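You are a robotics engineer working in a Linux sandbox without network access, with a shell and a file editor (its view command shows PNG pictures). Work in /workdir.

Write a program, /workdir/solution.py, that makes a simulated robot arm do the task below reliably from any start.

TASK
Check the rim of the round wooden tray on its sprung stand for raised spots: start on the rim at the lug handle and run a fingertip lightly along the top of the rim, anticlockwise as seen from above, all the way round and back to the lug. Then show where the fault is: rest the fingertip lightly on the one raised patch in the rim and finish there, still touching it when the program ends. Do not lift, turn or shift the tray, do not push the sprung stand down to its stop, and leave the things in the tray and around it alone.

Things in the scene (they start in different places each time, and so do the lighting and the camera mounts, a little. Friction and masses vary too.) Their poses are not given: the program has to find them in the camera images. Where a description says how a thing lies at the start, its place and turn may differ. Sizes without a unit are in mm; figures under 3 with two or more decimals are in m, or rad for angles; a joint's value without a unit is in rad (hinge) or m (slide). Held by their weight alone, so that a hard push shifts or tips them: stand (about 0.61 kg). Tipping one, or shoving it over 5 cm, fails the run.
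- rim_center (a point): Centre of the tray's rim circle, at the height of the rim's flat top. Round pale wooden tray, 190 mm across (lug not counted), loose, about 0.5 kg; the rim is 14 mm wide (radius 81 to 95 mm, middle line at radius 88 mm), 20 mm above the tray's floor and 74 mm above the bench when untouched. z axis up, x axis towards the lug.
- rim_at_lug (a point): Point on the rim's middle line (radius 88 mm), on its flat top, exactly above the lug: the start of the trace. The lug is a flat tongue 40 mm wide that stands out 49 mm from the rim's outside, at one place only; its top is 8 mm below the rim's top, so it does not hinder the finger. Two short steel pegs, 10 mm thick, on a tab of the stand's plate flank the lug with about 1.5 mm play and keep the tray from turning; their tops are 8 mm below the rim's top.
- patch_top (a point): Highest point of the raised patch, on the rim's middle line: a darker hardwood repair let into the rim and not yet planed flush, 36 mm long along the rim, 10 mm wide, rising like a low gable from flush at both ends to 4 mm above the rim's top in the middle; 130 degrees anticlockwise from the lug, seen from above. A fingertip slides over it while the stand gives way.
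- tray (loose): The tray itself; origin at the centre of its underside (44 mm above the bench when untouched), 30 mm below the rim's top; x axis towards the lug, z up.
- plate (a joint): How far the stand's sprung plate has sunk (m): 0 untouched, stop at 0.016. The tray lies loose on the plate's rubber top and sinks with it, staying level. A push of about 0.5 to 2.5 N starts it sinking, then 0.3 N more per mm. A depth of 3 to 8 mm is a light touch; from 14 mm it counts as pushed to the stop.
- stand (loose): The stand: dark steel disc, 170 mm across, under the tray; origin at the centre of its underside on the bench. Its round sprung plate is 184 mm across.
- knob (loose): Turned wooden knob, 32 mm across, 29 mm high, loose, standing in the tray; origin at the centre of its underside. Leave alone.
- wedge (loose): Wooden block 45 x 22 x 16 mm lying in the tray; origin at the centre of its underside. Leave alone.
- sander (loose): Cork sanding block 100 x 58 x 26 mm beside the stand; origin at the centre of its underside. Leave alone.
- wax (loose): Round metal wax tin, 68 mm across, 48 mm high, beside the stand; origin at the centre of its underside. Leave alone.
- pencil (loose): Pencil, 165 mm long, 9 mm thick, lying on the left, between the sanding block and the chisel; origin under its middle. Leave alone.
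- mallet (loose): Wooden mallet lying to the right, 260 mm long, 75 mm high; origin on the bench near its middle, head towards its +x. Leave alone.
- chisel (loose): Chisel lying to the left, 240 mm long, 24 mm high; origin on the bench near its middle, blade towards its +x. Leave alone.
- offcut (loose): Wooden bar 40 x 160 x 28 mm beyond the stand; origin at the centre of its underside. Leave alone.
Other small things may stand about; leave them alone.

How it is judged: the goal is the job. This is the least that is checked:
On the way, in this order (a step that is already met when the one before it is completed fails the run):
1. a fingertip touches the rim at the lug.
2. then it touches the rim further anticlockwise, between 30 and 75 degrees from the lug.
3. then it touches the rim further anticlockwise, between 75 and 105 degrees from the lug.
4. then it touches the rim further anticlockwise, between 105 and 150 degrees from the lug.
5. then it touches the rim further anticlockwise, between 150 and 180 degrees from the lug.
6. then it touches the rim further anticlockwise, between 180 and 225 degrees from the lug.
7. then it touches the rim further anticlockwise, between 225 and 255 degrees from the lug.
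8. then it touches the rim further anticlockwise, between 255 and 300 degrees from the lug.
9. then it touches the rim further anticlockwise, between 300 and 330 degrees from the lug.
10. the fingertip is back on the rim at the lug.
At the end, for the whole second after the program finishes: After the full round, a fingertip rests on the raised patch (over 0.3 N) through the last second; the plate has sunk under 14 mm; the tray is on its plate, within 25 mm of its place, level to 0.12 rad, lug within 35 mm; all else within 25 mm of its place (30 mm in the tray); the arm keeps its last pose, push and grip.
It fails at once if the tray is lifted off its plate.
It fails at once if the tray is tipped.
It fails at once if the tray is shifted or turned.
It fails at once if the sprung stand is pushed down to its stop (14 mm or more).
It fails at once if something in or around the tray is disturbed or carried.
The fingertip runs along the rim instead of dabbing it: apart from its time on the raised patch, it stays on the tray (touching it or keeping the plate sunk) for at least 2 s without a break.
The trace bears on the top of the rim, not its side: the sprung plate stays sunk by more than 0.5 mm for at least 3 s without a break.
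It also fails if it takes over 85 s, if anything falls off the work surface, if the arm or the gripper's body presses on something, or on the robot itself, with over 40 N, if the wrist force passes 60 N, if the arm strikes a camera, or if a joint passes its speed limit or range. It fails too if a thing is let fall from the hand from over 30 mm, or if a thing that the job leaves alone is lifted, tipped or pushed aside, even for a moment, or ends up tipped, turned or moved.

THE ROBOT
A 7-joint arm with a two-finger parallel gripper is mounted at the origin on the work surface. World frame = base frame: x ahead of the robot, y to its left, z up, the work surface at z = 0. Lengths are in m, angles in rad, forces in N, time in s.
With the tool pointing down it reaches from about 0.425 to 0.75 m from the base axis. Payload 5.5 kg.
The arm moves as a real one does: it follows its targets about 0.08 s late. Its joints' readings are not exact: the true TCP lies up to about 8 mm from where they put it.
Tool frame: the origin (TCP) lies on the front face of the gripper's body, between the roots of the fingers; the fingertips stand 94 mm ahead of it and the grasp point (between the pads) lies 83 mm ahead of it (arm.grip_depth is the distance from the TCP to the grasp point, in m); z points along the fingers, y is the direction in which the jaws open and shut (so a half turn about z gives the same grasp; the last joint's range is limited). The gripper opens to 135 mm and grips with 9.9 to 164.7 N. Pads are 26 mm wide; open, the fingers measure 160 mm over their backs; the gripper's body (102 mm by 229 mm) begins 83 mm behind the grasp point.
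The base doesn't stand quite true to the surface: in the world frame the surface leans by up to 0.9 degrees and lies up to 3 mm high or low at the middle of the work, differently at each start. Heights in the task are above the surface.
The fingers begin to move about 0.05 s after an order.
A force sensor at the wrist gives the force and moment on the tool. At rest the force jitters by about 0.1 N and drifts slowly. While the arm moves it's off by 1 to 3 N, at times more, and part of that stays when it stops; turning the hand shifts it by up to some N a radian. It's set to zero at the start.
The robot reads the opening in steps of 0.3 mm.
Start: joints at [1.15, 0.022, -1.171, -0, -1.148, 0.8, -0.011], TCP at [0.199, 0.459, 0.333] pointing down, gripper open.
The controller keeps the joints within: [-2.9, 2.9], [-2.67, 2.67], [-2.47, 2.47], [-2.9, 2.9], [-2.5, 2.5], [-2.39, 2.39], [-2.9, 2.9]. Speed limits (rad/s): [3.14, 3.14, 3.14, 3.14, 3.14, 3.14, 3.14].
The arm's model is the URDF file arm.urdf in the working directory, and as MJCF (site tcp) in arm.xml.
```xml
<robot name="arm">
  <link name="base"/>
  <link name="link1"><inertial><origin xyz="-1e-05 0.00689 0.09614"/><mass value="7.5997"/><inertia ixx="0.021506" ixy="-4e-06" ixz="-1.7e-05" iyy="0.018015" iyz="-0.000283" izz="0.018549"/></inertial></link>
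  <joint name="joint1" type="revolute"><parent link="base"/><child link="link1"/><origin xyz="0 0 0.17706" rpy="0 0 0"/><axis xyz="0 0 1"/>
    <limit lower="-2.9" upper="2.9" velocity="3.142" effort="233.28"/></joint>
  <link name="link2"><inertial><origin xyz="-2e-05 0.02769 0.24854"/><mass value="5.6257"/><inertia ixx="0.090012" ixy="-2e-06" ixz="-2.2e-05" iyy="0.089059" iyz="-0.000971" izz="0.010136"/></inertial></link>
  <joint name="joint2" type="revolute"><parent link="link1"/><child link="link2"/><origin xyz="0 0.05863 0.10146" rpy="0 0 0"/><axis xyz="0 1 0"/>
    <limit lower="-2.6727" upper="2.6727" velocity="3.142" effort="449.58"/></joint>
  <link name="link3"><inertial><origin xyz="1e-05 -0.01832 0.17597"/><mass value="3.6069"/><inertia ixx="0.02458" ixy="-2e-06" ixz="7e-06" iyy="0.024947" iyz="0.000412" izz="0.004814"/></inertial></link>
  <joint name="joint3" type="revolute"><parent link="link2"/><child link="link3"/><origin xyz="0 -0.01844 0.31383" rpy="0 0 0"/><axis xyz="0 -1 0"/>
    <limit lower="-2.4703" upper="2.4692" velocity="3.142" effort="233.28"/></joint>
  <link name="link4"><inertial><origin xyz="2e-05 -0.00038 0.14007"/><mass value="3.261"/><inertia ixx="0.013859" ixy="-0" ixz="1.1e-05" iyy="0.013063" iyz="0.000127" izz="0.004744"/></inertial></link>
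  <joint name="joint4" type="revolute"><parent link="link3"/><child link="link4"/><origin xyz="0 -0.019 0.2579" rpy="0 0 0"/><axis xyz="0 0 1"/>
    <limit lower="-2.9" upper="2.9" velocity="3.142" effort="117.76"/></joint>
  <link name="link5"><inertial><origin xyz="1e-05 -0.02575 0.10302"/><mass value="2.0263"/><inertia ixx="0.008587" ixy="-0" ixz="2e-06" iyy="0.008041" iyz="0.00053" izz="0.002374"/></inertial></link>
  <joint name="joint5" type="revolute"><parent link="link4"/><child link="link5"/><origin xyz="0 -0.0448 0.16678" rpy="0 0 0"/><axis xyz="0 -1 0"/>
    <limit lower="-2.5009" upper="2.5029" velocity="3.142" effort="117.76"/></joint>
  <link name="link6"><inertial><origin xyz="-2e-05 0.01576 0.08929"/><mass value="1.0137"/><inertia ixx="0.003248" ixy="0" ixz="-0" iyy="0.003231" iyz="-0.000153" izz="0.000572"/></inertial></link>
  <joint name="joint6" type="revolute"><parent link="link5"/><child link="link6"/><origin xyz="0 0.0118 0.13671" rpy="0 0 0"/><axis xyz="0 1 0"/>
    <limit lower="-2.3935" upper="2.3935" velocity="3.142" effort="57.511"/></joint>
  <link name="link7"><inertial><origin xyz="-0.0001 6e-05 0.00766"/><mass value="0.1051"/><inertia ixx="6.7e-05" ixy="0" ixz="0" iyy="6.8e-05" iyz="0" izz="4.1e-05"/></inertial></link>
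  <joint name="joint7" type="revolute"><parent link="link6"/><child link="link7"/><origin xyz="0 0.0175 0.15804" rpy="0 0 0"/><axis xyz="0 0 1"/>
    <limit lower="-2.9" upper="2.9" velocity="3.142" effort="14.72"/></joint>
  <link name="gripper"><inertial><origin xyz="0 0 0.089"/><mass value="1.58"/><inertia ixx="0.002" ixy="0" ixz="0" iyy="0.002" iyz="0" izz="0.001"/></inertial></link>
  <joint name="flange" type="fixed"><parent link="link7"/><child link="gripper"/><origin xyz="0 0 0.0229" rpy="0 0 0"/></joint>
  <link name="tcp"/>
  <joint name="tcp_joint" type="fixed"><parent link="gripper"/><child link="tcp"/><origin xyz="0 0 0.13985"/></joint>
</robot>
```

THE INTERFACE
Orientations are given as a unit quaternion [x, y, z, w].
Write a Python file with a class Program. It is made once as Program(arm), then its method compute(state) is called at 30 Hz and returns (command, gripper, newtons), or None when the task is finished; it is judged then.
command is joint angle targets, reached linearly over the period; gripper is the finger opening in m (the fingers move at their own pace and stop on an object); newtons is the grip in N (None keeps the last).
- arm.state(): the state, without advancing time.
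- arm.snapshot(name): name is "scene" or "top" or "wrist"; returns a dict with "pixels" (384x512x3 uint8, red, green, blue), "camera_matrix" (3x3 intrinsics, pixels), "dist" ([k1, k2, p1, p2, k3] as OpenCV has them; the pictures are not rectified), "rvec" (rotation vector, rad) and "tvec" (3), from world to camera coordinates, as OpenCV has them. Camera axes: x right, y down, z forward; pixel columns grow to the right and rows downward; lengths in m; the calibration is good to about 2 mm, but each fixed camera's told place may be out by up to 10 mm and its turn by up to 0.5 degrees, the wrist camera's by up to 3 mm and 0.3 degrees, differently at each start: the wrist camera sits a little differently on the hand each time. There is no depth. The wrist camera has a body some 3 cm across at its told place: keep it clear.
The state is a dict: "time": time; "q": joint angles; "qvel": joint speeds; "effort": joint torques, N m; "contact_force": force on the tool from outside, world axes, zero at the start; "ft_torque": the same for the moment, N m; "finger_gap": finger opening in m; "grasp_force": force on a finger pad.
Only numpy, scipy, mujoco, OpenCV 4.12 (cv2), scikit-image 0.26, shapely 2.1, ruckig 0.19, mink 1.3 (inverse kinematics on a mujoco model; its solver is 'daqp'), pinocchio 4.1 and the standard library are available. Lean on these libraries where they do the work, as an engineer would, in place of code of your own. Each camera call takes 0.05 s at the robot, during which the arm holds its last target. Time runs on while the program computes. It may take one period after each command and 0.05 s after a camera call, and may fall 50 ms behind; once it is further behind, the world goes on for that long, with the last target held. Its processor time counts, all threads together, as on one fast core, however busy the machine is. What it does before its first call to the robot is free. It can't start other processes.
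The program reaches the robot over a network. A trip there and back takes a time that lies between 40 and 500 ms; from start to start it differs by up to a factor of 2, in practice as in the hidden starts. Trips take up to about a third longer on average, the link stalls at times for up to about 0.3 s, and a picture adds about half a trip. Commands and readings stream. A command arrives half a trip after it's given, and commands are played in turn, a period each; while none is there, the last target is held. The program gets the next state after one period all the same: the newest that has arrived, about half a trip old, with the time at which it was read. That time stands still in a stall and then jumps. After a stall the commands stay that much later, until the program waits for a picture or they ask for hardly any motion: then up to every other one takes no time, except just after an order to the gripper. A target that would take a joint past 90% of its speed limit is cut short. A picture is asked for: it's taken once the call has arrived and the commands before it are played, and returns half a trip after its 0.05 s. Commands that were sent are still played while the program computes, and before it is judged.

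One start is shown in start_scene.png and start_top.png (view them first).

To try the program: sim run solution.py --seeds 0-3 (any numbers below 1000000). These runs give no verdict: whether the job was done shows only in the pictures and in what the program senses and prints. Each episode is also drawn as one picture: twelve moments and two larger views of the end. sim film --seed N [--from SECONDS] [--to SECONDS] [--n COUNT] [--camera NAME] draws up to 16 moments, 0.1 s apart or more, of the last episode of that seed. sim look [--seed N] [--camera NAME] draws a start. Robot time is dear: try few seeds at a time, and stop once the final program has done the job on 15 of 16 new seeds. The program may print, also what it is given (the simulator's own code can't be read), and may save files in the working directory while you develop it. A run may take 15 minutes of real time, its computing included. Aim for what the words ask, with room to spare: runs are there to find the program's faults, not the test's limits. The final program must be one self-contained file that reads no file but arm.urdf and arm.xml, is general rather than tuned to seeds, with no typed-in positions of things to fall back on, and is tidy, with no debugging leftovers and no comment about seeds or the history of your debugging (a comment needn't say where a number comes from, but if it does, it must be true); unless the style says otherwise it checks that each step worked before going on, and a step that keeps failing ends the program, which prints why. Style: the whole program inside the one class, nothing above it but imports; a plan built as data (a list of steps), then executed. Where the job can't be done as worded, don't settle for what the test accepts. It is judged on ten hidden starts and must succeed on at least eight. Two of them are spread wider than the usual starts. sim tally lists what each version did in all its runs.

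View /workdir/start_scene.png

View /workdir/start_top.png

```bash
cd /workdir; ls -la; cat arm.xml; sim --help; sim run --help; sim film --help; sim look --help; nproc
```

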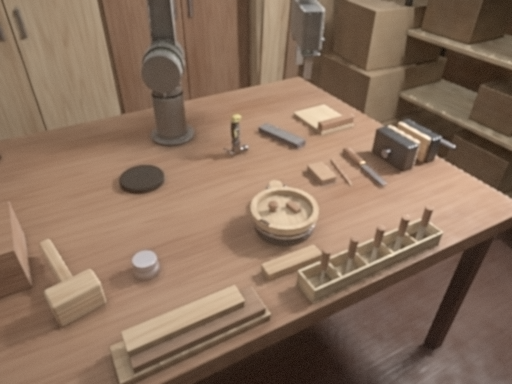

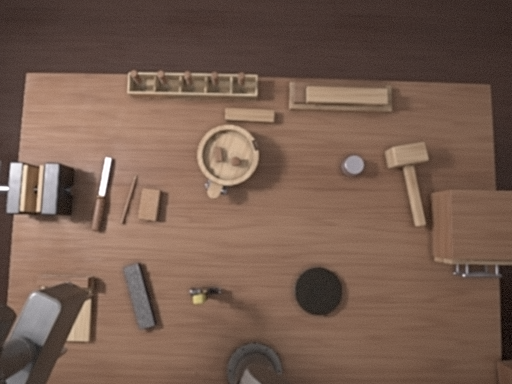

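```text
total 536
drwxr-xr-x  3 agent agent   4096 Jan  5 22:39 .
drwxr-xr-x 23 root  root    4096 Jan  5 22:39 ..
-rw-r--r--  1 agent agent   3487 Jan  1  1970 arm.urdf
-rw-r--r--  1 agent agent   2418 Jan  1  1970 arm.xml
drwxr-xr-x  2 agent agent   4096 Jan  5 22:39 pics
-rw-r--r--  1 agent agent 255771 Jan  1  1970 start_scene.png
-rw-r--r--  1 agent agent 266273 Jan  1  1970 start_top.png
<mujoco model="arm">
  <compiler angle="radian" eulerseq="XYZ"/>
  <worldbody>
    <body name="link1" pos="0 0 0.17706" euler="0 0 0">
      <joint name="joint1" axis="0 0 1" range="-2.9 2.9" armature="1.71"/>
      <inertial pos="-1e-05 0.00689 0.09614" mass="7.5997" fullinertia="0.021506 0.018015 0.018549 -4e-06 -1.7e-05 -0.000283"/>
      <body name="link2" pos="0 0.05863 0.10146" euler="0 0 0">
        <joint name="joint2" axis="0 1 0" range="-2.6727 2.6727" armature="3.37"/>
        <inertial pos="-2e-05 0.02769 0.24854" mass="5.6257" fullinertia="0.090012 0.089059 0.010136 -2e-06 -2.2e-05 -0.000971"/>
        <body name="link3" pos="0 -0.01844 0.31383" euler="0 0 0">
          <joint name="joint3" axis="0 -1 0" range="-2.4703 2.4692" armature="1.45"/>
          <inertial pos="1e-05 -0.01832 0.17597" mass="3.6069" fullinertia="0.02458 0.024947 0.004814 -2e-06 7e-06 0.000412"/>
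          <body name="link4" pos="0 -0.019 0.2579" euler="0 0 0">
            <joint name="joint4" axis="0 0 1" range="-2.9 2.9" armature="2.5"/>
            <inertial pos="2e-05 -0.00038 0.14007" mass="3.261" fullinertia="0.013859 0.013063 0.004744 -0 1.1e-05 0.000127"/>
            <body name="link5" pos="0 -0.0448 0.16678" euler="0 0 0">
              <joint name="joint5" axis="0 -1 0" range="-2.5009 2.5029" armature="1.46"/>
              <inertial pos="1e-05 -0.02575 0.10302" mass="2.0263" fullinertia="0.008587 0.008041 0.002374 -0 2e-06 0.00053"/>
              <body name="link6" pos="0 0.0118 0.13671" euler="0 0 0">
                <joint name="joint6" axis="0 1 0" range="-2.3935 2.3935" armature="0.541"/>
                <inertial pos="-2e-05 0.01576 0.08929" mass="1.0137" fullinertia="0.003248 0.003231 0.000572 0 -0 -0.000153"/>
                <body name="link7" pos="0 0.0175 0.15804" euler="0 0 0">
                  <joint name="joint7" axis="0 0 1" range="-2.9 2.9" armature="0.133"/>
                  <inertial pos="-0.0001 6e-05 0.00766" mass="0.1051" fullinertia="6.7e-05 6.8e-05 4.1e-05 0 0 0"/>
                  <body name="gripper" pos="0 0 0.0229" euler="0 0 0">
                    <inertial pos="0 0 0.089" mass="1.58" diaginertia="0.002 0.002 0.001"/>
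                    <site name="tcp" pos="0 0 0.13985"/>
                  </body>
                </body>
              </body>
            </body>
          </body>
        </body>
      </body>
    </body>
  </worldbody>
</mujoco>usage: sim [-h] {run,look,film,tally} ...

positional arguments:
  {run,look,film,tally}

options:
  -h, --help            show this help message and exit
usage: sim run [-h] [--seeds SEEDS] [--film] program

positional arguments:
  program

options:
  -h, --help     show this help message and exit
  --seeds SEEDS
  --film
usage: sim film [-h] [--seed SEED] [--from START] [--to STOP] [--n N]
                [--camera CAMERA]

options:
  -h, --help       show this help message and exit
  --seed SEED
  --from START
  --to STOP
  --n N
  --camera CAMERA
usage: sim look [-h] [--seed SEED] [--camera CAMERA]

options:
  -h, --help       show this help message and exit
  --seed SEED
  --camera CAMERA
4
```

```bash
cd /workdir; ls -la . pics; sim tally; for s in 1 2 3; do sim look --seed $s --camera top; done; sim look --seed 1 --camera wrist; sim look --seed 2
```

```text
.:
total 536
drwxr-xr-x  3 agent agent   4096 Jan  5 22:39 .
drwxr-xr-x 23 root  root    4096 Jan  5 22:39 ..
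-rw-r--r--  1 agent agent   3487 Jan  1  1970 arm.urdf
-rw-r--r--  1 agent agent   2418 Jan  1  1970 arm.xml
drwxr-xr-x  2 agent agent   4096 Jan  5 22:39 pics
-rw-r--r--  1 agent agent 255771 Jan  1  1970 start_scene.png
-rw-r--r--  1 agent agent 266273 Jan  1  1970 start_top.png

pics:
total 8
drwxr-xr-x 2 agent agent 4096 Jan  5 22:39 .
drwxr-xr-x 3 agent agent 4096 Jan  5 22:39 ..
no runs yet
picture: /workdir/pics/look_1.png
picture: /workdir/pics/look_2.png
picture: /workdir/pics/look_3.png
picture: /workdir/pics/look_4.png
picture: /workdir/pics/look_5.png
```

```bash
cd /workdir; python -c "
import cv2,numpy as np
a=[cv2.imread(f'pics/look_{i}.png') for i in range(1,6)]
print([x.shape for x in a])
a=[cv2.resize(x,(512,384)) for x in a]
cv2.imwrite('m.png',np.vstack([np.hstack(a[:3]),np.hstack(a[3:]+[a[0]*0])]))"
```

View /workdir/m.png

```text
[(384, 512, 3), (384, 512, 3), (384, 512, 3), (384, 512, 3), (384, 512, 3)]
```

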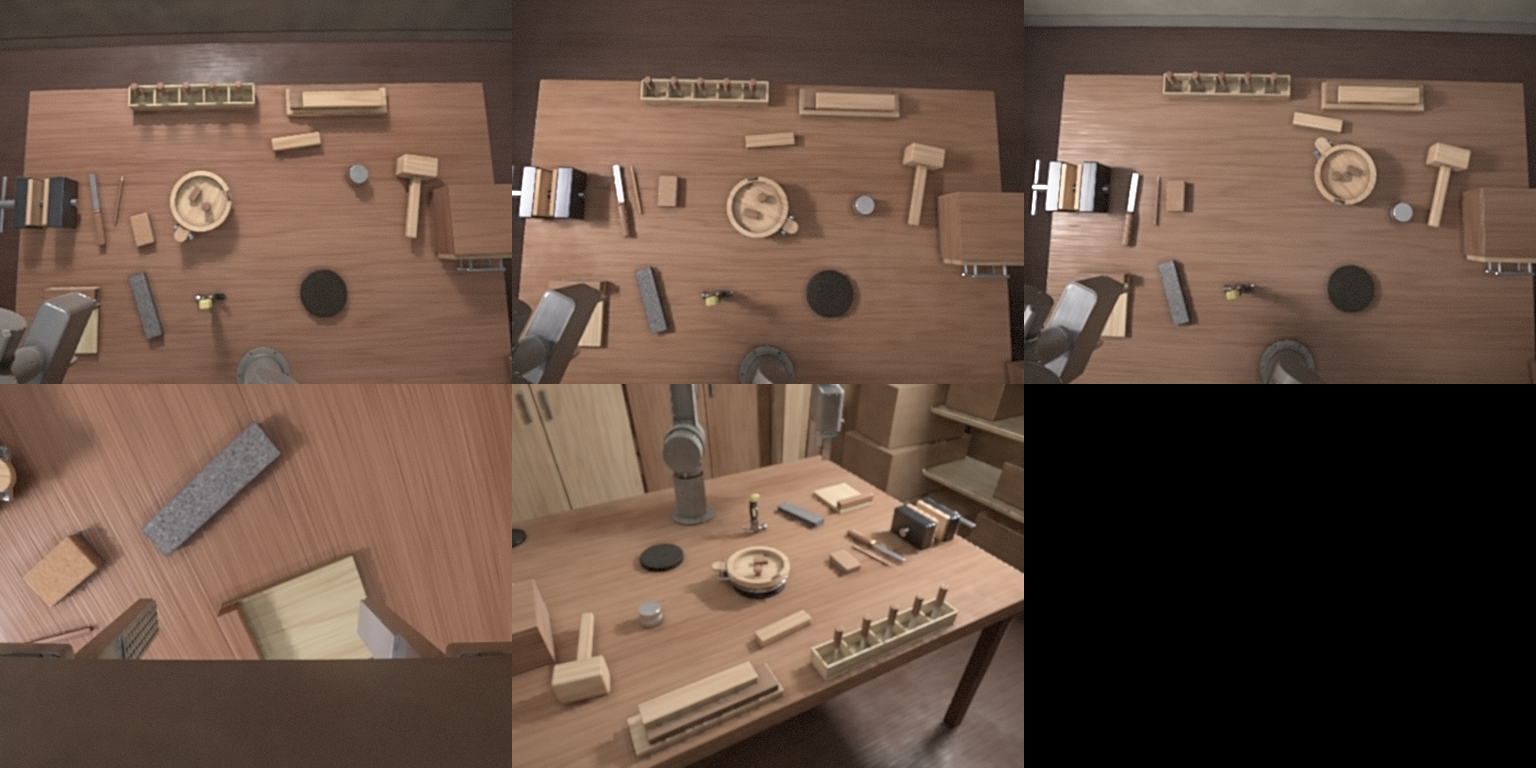

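```bash
cd /workdir; mkdir -p d; cat > p0.py <<'E'
import numpy as np, pickle, time, cv2, mujoco
class Program:
    def __init__(s, arm): s.arm=arm; s.n=0; s.d={}
    def compute(s, st):
        s.n+=1
        if s.n==1:
            s.q=np.array(st['q']); print(st)
            for c in ('top','scene','wrist'): s.d[c]=s.arm.snapshot(c)
        if s.n<60: return s.q,0.0,20
        s.d['closed']=s.arm.snapshot('wrist'); s.d['st']=st; print(st)
        pickle.dump(s.d,open(f'd/p0_{time.time():.2f}.pkl','wb'))
        return None
E
sim run p0.py --seeds 0-3; python - <<'E'
import pickle,glob,cv2,numpy as np,mujoco
np.set_printoptions(precision=4,suppress=True)
m=mujoco.MjModel.from_xml_path('arm.xml');D=mujoco.MjData(m)
im=[]
for f in sorted(glob.glob('d/p0*')):
    d=pickle.load(open(f,'rb'))
    for c in ('top','scene','closed'):
        s=d[c];R=cv2.Rodrigues(np.array(s['rvec']))[0];p=-R.T@np.array(s['tvec']).ravel()
        print(c,p,np.array(s['camera_matrix']).ravel()[[0,4,2,5]],np.array(s['dist']))
    D.qpos[:]=d['st']['q'];mujoco.mj_kinematics(m,D);T=D.site_xmat[0].reshape(3,3)
    print(T.T@(p-D.site_xpos[0]),'\n',T.T@R.T,'\n',T)
    im.append(s['pixels'][...,::-1])
cv2.imwrite('m.png',np.vstack([np.hstack(im[:2]),np.hstack(im[2:])]))
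E
```

View /workdir/m.png

```text
seed 0: ran (3.72 s)
  peaks (forces smoothed over 0.04 s; joint_speed as a share of its limit): {'wrist_N': 0.04, 'joint_speed': 0.0}
  printed:
    {'time': 0.0, 'q': array([ 1.14959997e+00,  2.29794114e-02, -1.17156767e+00,  7.58387718e-05,
           -1.14814946e+00,  8.00198532e-01, -1.13976591e-02]), 'qvel': array([-1.97462182e-03, -1.00836422e-03, -1.83636342e-03,  4.99607211e-05,
            7.14996969e-04,  2.59245061e-03,  1.77411684e-04]), 'effort': array([-1.24509303e-01, -4.09267119e+01,  4.72856617e+01, -1.74716296e+00,
            5.75199773e+00, -2.23460269e-02,  8.99169583e-03]), 'contact_force': array([0., 0., 0.]), 'ft_torque': array([-0.00299726, -0.00193874, -0.00450836]), 'grasp_force': 0.0, 'finger_gap': 0.135272}
    {'time': 2.2833, 'q': array([ 1.14960175e+00,  2.29782355e-02, -1.17157181e+00,  7.47004759e-05,
           -1.14814889e+00,  8.00200482e-01, -1.14000271e-02]), 'qvel': array([-0.00033919,  0.00045977, -0.00029195,  0.00016321, -0.00047324,
            0.00048328, -0.00012733]), 'effort': array([-1.54090559e-01, -3.82816508e+01,  4.88403465e+01, -1.62281797e+00,
            6.08049909e+00, -5.13134660e-02,  9.18057897e-04]), 'contact_force': array([-0.01772338, -0.06712508, -0.08353602]), 'ft_torque': array([ 4.21743865e-03,  5.57639374e-05, -1.04556086e-02]), 'grasp_force': 0.0, 'finger_gap': 0.000592}
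seed 1: ran (3.75 s)
  peaks (forces smoothed over 0.04 s; joint_speed as a share of its limit): {'wrist_N': 0.08, 'joint_speed': 0.0}
  printed:
    {'time': 0.0, 'q': array([ 1.14960672e+00,  2.29783511e-02, -1.17157493e+00,  7.73586395e-05,
           -1.14815655e+00,  8.00207685e-01, -1.14007637e-02]), 'qvel': array([-0.00163579, -0.0001117 ,  0.0022481 ,  0.00152842,  0.00054974,
            0.00094059,  0.00093043]), 'effort': array([-5.12687466e-01, -5.24529556e+01,  3.97108001e+01, -2.32747277e+00,
            4.21029675e+00, -9.09834972e-02,  8.99435819e-03]), 'contact_force': array([0., 0., 0.]), 'ft_torque': array([ 0.0044489 , -0.01017887,  0.00301152]), 'grasp_force': 0.0, 'finger_gap': 0.135272}
    {'time': 2.3, 'q': array([ 1.14960893e+00,  2.29794870e-02, -1.17157434e+00,  7.92512167e-05,
           -1.14815933e+00,  8.00207714e-01, -1.14005242e-02]), 'qvel': array([ 0.00023   ,  0.00065864, -0.00157737,  0.00098601,  0.00040209,
           -0.00015671,  0.00113814]), 'effort': array([-4.82751516e-01, -5.51845338e+01,  3.80313623e+01, -2.46070253e+00,
            3.82724066e+00, -7.44718403e-02, -8.99947451e-03]), 'contact_force': array([0.10124644, 0.05898823, 0.01619717]), 'ft_torque': array([-0.00076684,  0.00858395, -0.00230579]), 'grasp_force': 0.0, 'finger_gap': 0.000592}
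seed 2: ran (3.89 s)
  peaks (forces smoothed over 0.04 s; joint_speed as a share of its limit): {'wrist_N': 0.04, 'joint_speed': 0.0}
  printed:
    {'time': 0.0, 'q': array([ 1.14960263e+00,  2.29814143e-02, -1.17156900e+00,  7.51125590e-05,
           -1.14814901e+00,  8.00202676e-01, -1.13999934e-02]), 'qvel': array([ 0.00117153,  0.00063995,  0.00140906, -0.00129238,  0.00103444,
            0.00084181,  0.00030837]), 'effort': array([-3.16434136e-02, -5.33905145e+01,  4.72902223e+01, -2.23230093e+00,
            4.05426329e+00, -7.91365672e-03, -1.44823575e-03]), 'contact_force': array([0., 0., 0.]), 'ft_torque': array([ 0.00112044,  0.0058454 , -0.00318363]), 'grasp_force': 0.0, 'finger_gap': 0.135272}
    {'time': 2.4, 'q': array([ 1.14960257e+00,  2.29790727e-02, -1.17156707e+00,  7.46239804e-05,
           -1.14814965e+00,  8.00199164e-01, -1.13980014e-02]), 'qvel': array([ 6.50238508e-04, -1.49485016e-03, -4.96805985e-04, -7.06414043e-04,
           -2.84365854e-03, -1.09493283e-03,  1.50348292e-05]), 'effort': array([ 2.76392684e-02, -5.69149255e+01,  4.94927254e+01, -2.37022847e+00,
            3.68832824e+00,  2.13057897e-03,  2.36399289e-03]), 'contact_force': array([ 0.01045557, -0.04219801,  0.08026832]), 'ft_torque': array([-0.00025166,  0.00903728, -0.00363306]), 'grasp_force': 0.0, 'finger_gap': 0.000592}
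seed 3: ran (3.9 s)
  peaks (forces smoothed over 0.04 s; joint_speed as a share of its limit): {'wrist_N': 0.04, 'joint_speed': 0.0}
  printed:
    {'time': 0.0, 'q': array([ 1.14959387e+00,  2.29810639e-02, -1.17157579e+00,  6.90541862e-05,
           -1.14814546e+00,  8.00200855e-01, -1.13990420e-02]), 'qvel': array([ 7.82794054e-05,  1.04331766e-03, -2.08022720e-04, -9.87771758e-04,
            3.95080549e-05, -9.01992177e-04, -1.58694769e-04]), 'effort': array([ 5.38609099e-01, -4.10434833e+01,  3.97755919e+01, -1.60124285e+00,
            5.72260367e+00, -3.50337507e-03,  1.04601636e-02]), 'contact_force': array([0., 0., 0.]), 'ft_torque': array([-0.00296093, -0.00411623, -0.00629443]), 'grasp_force': 0.0, 'finger_gap': 0.135272}
    {'time': 2.4083, 'q': array([ 1.14959228e+00,  2.29819699e-02, -1.17157432e+00,  6.62314133e-05,
           -1.14814575e+00,  8.00199573e-01, -1.13994695e-02]), 'qvel': array([-1.18261688e-03, -2.90356729e-05, -2.33095973e-04,  9.39190389e-04,
            6.15156905e-04, -1.72132965e-04, -2.53239519e-04]), 'effort': array([ 5.37261468e-01, -3.83518705e+01,  3.81114879e+01, -1.49686164e+00,
            6.22557193e+00, -1.06448951e-02, -1.03031748e-02]), 'contact_force': array([-0.10829863, -0.01320363,  0.0507818 ]), 'ft_torque': array([-0.00101615,  0.00470288,  0.00687945]), 'grasp_force': 0.0, 'finger_gap': 0.000592}
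seed 0 drawn, picture: /workdir/pics/film_4_0.png
seed 1 drawn, picture: /workdir/pics/film_4_1.png
seed 2 drawn, picture: /workdir/pics/film_4_2.png
seed 3 drawn, picture: /workdir/pics/film_4_3.png
4 run
top [0.4179 0.02   1.2307] [372.71   372.71   253.7914 188.5651] [-0.0354  0.      0.      0.      0.    ]
scene [ 1.4209 -0.4129  0.8043] [407.0333 407.0333 245.9104 195.3406] [0.0107 0.     0.     0.     0.    ]
closed [0.1697 0.3825 0.4322] [308.5823 308.5823 256.82   187.7893] [-0.05  0.    0.    0.    0.  ]
[ 0.0815 -0.0033 -0.1   ] 
 [[ 0.0005 -0.9659 -0.2589]
 [ 1.      0.0004  0.0006]
 [-0.0005 -0.2589  0.9659]] 
 [[-0.3984 -0.9172 -0.0006]
 [-0.9172  0.3984 -0.0012]
 [ 0.0013  0.0001 -1.    ]]
top [0.4205 0.029  1.2343] [372.71   372.71   253.7914 188.5651] [-0.0354  0.      0.      0.      0.    ]
scene [ 1.4302 -0.4032  0.7916] [407.0333 407.0333 245.9104 195.3406] [0.0107 0.     0.     0.     0.    ]
closed [0.1697 0.3825 0.4322] [308.5823 308.5823 256.82   187.7893] [-0.05  0.    0.    0.    0.  ]
[ 0.0815 -0.0033 -0.1   ] 
 [[ 0.0005 -0.9659 -0.2589]
 [ 1.      0.0004  0.0006]
 [-0.0005 -0.2589  0.9659]] 
 [[-0.3984 -0.9172 -0.0006]
 [-0.9172  0.3984 -0.0012]
 [ 0.0013  0.0001 -1.    ]]
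top [0.4315 0.0046 1.2101] [372.71   372.71   253.7914 188.5651] [-0.0354  0.      0.      0.      0.    ]
scene [ 1.4145 -0.4111  0.8113] [407.0333 407.0333 245.9104 195.3406] [0.0107 0.     0.     0.     0.    ]
closed [0.1697 0.3825 0.4322] [308.5823 308.5823 256.82   187.7893] [-0.05  0.    0.    0.    0.  ]
[ 0.0815 -0.0033 -0.1   ] 
 [[ 0.0005 -0.9659 -0.2589]
 [ 1.      0.0004  0.0006]
 [-0.0005 -0.2589  0.9659]] 
 [[-0.3984 -0.9172 -0.0006]
 [-0.9172  0.3984 -0.0012]
 [ 0.0013  0.0001 -1.    ]]
Traceback (most recent call last):
  File "<stdin>", line 13, in <module>
ValueError: all the input array dimensions except for the concatenation axis must match exactly, but along dimension 1, the array at index 0 has size 1024 and the array at index 1 has size 512
```

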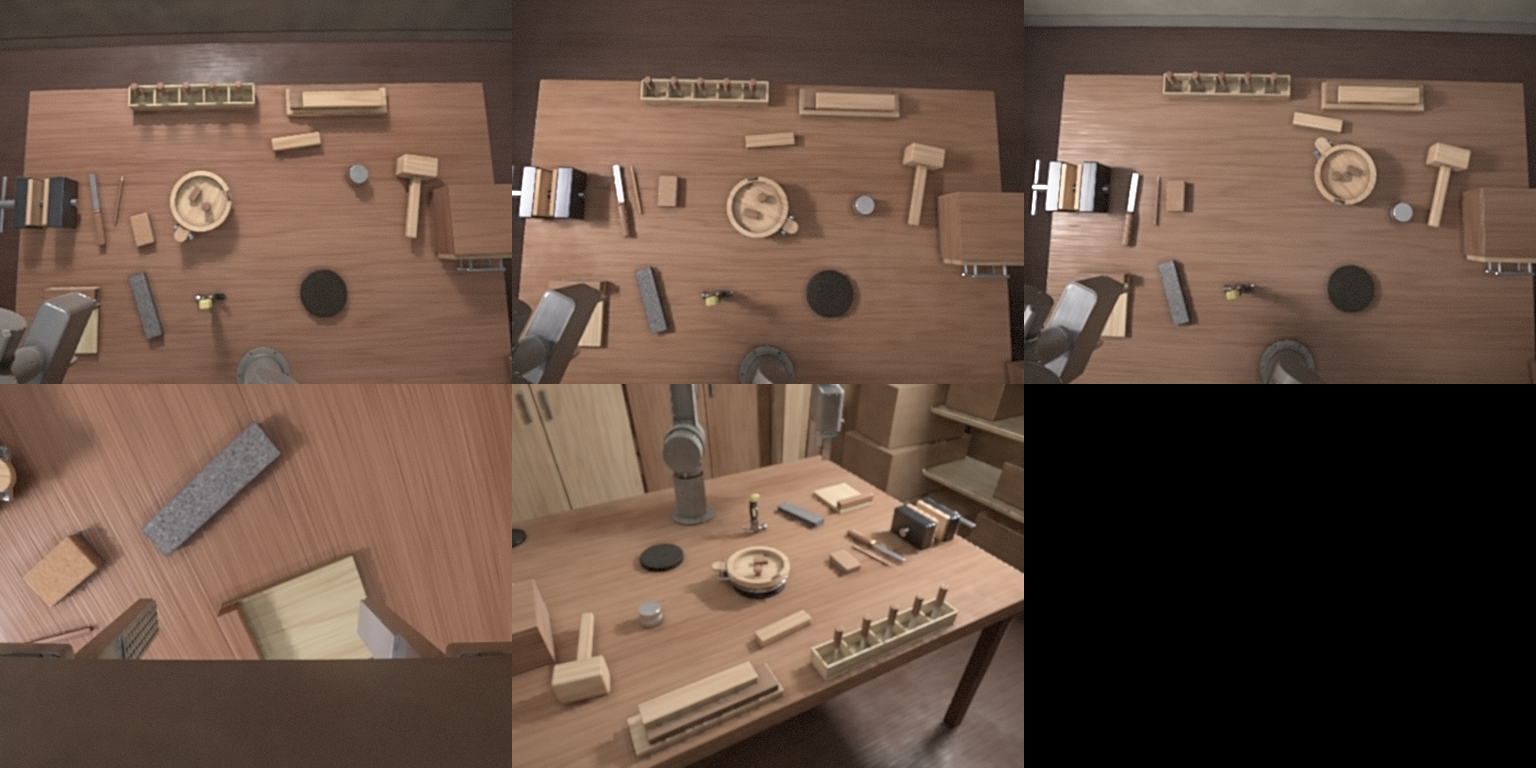

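```bash
cd /workdir; ls d; python - <<'E'
import pickle,glob,cv2,numpy as np
im=[];im2=[]
for f in sorted(glob.glob('d/p0*')):
    d=pickle.load(open(f,'rb'))
    im.append(cv2.resize(d['closed']['pixels'][190:286,200:328,::-1],(512,384),interpolation=cv2.INTER_CUBIC))
    s=d['top']
    X,Y=np.meshgrid(0.95-np.arange(384)*.002,0.512-np.arange(512)*.002,indexing='ij')
    P=np.stack([X,Y,X*0+.074],-1).reshape(-1,3)
    uv=cv2.projectPoints(P,np.array(s['rvec']),np.array(s['tvec']),np.array(s['camera_matrix']),np.array(s['dist']))[0].reshape(384,512,2).astype('f')
    im2.append(cv2.remap(s['pixels'],uv,None,cv2.INTER_CUBIC)[...,::-1])
cv2.imwrite('m2.png',np.vstack([np.hstack(im),np.hstack(im2)]))
E
```

View /workdir/m2.png

```text
p0_1799214957.24.pkl
p0_1799214957.25.pkl
p0_1799214957.58.pkl
```

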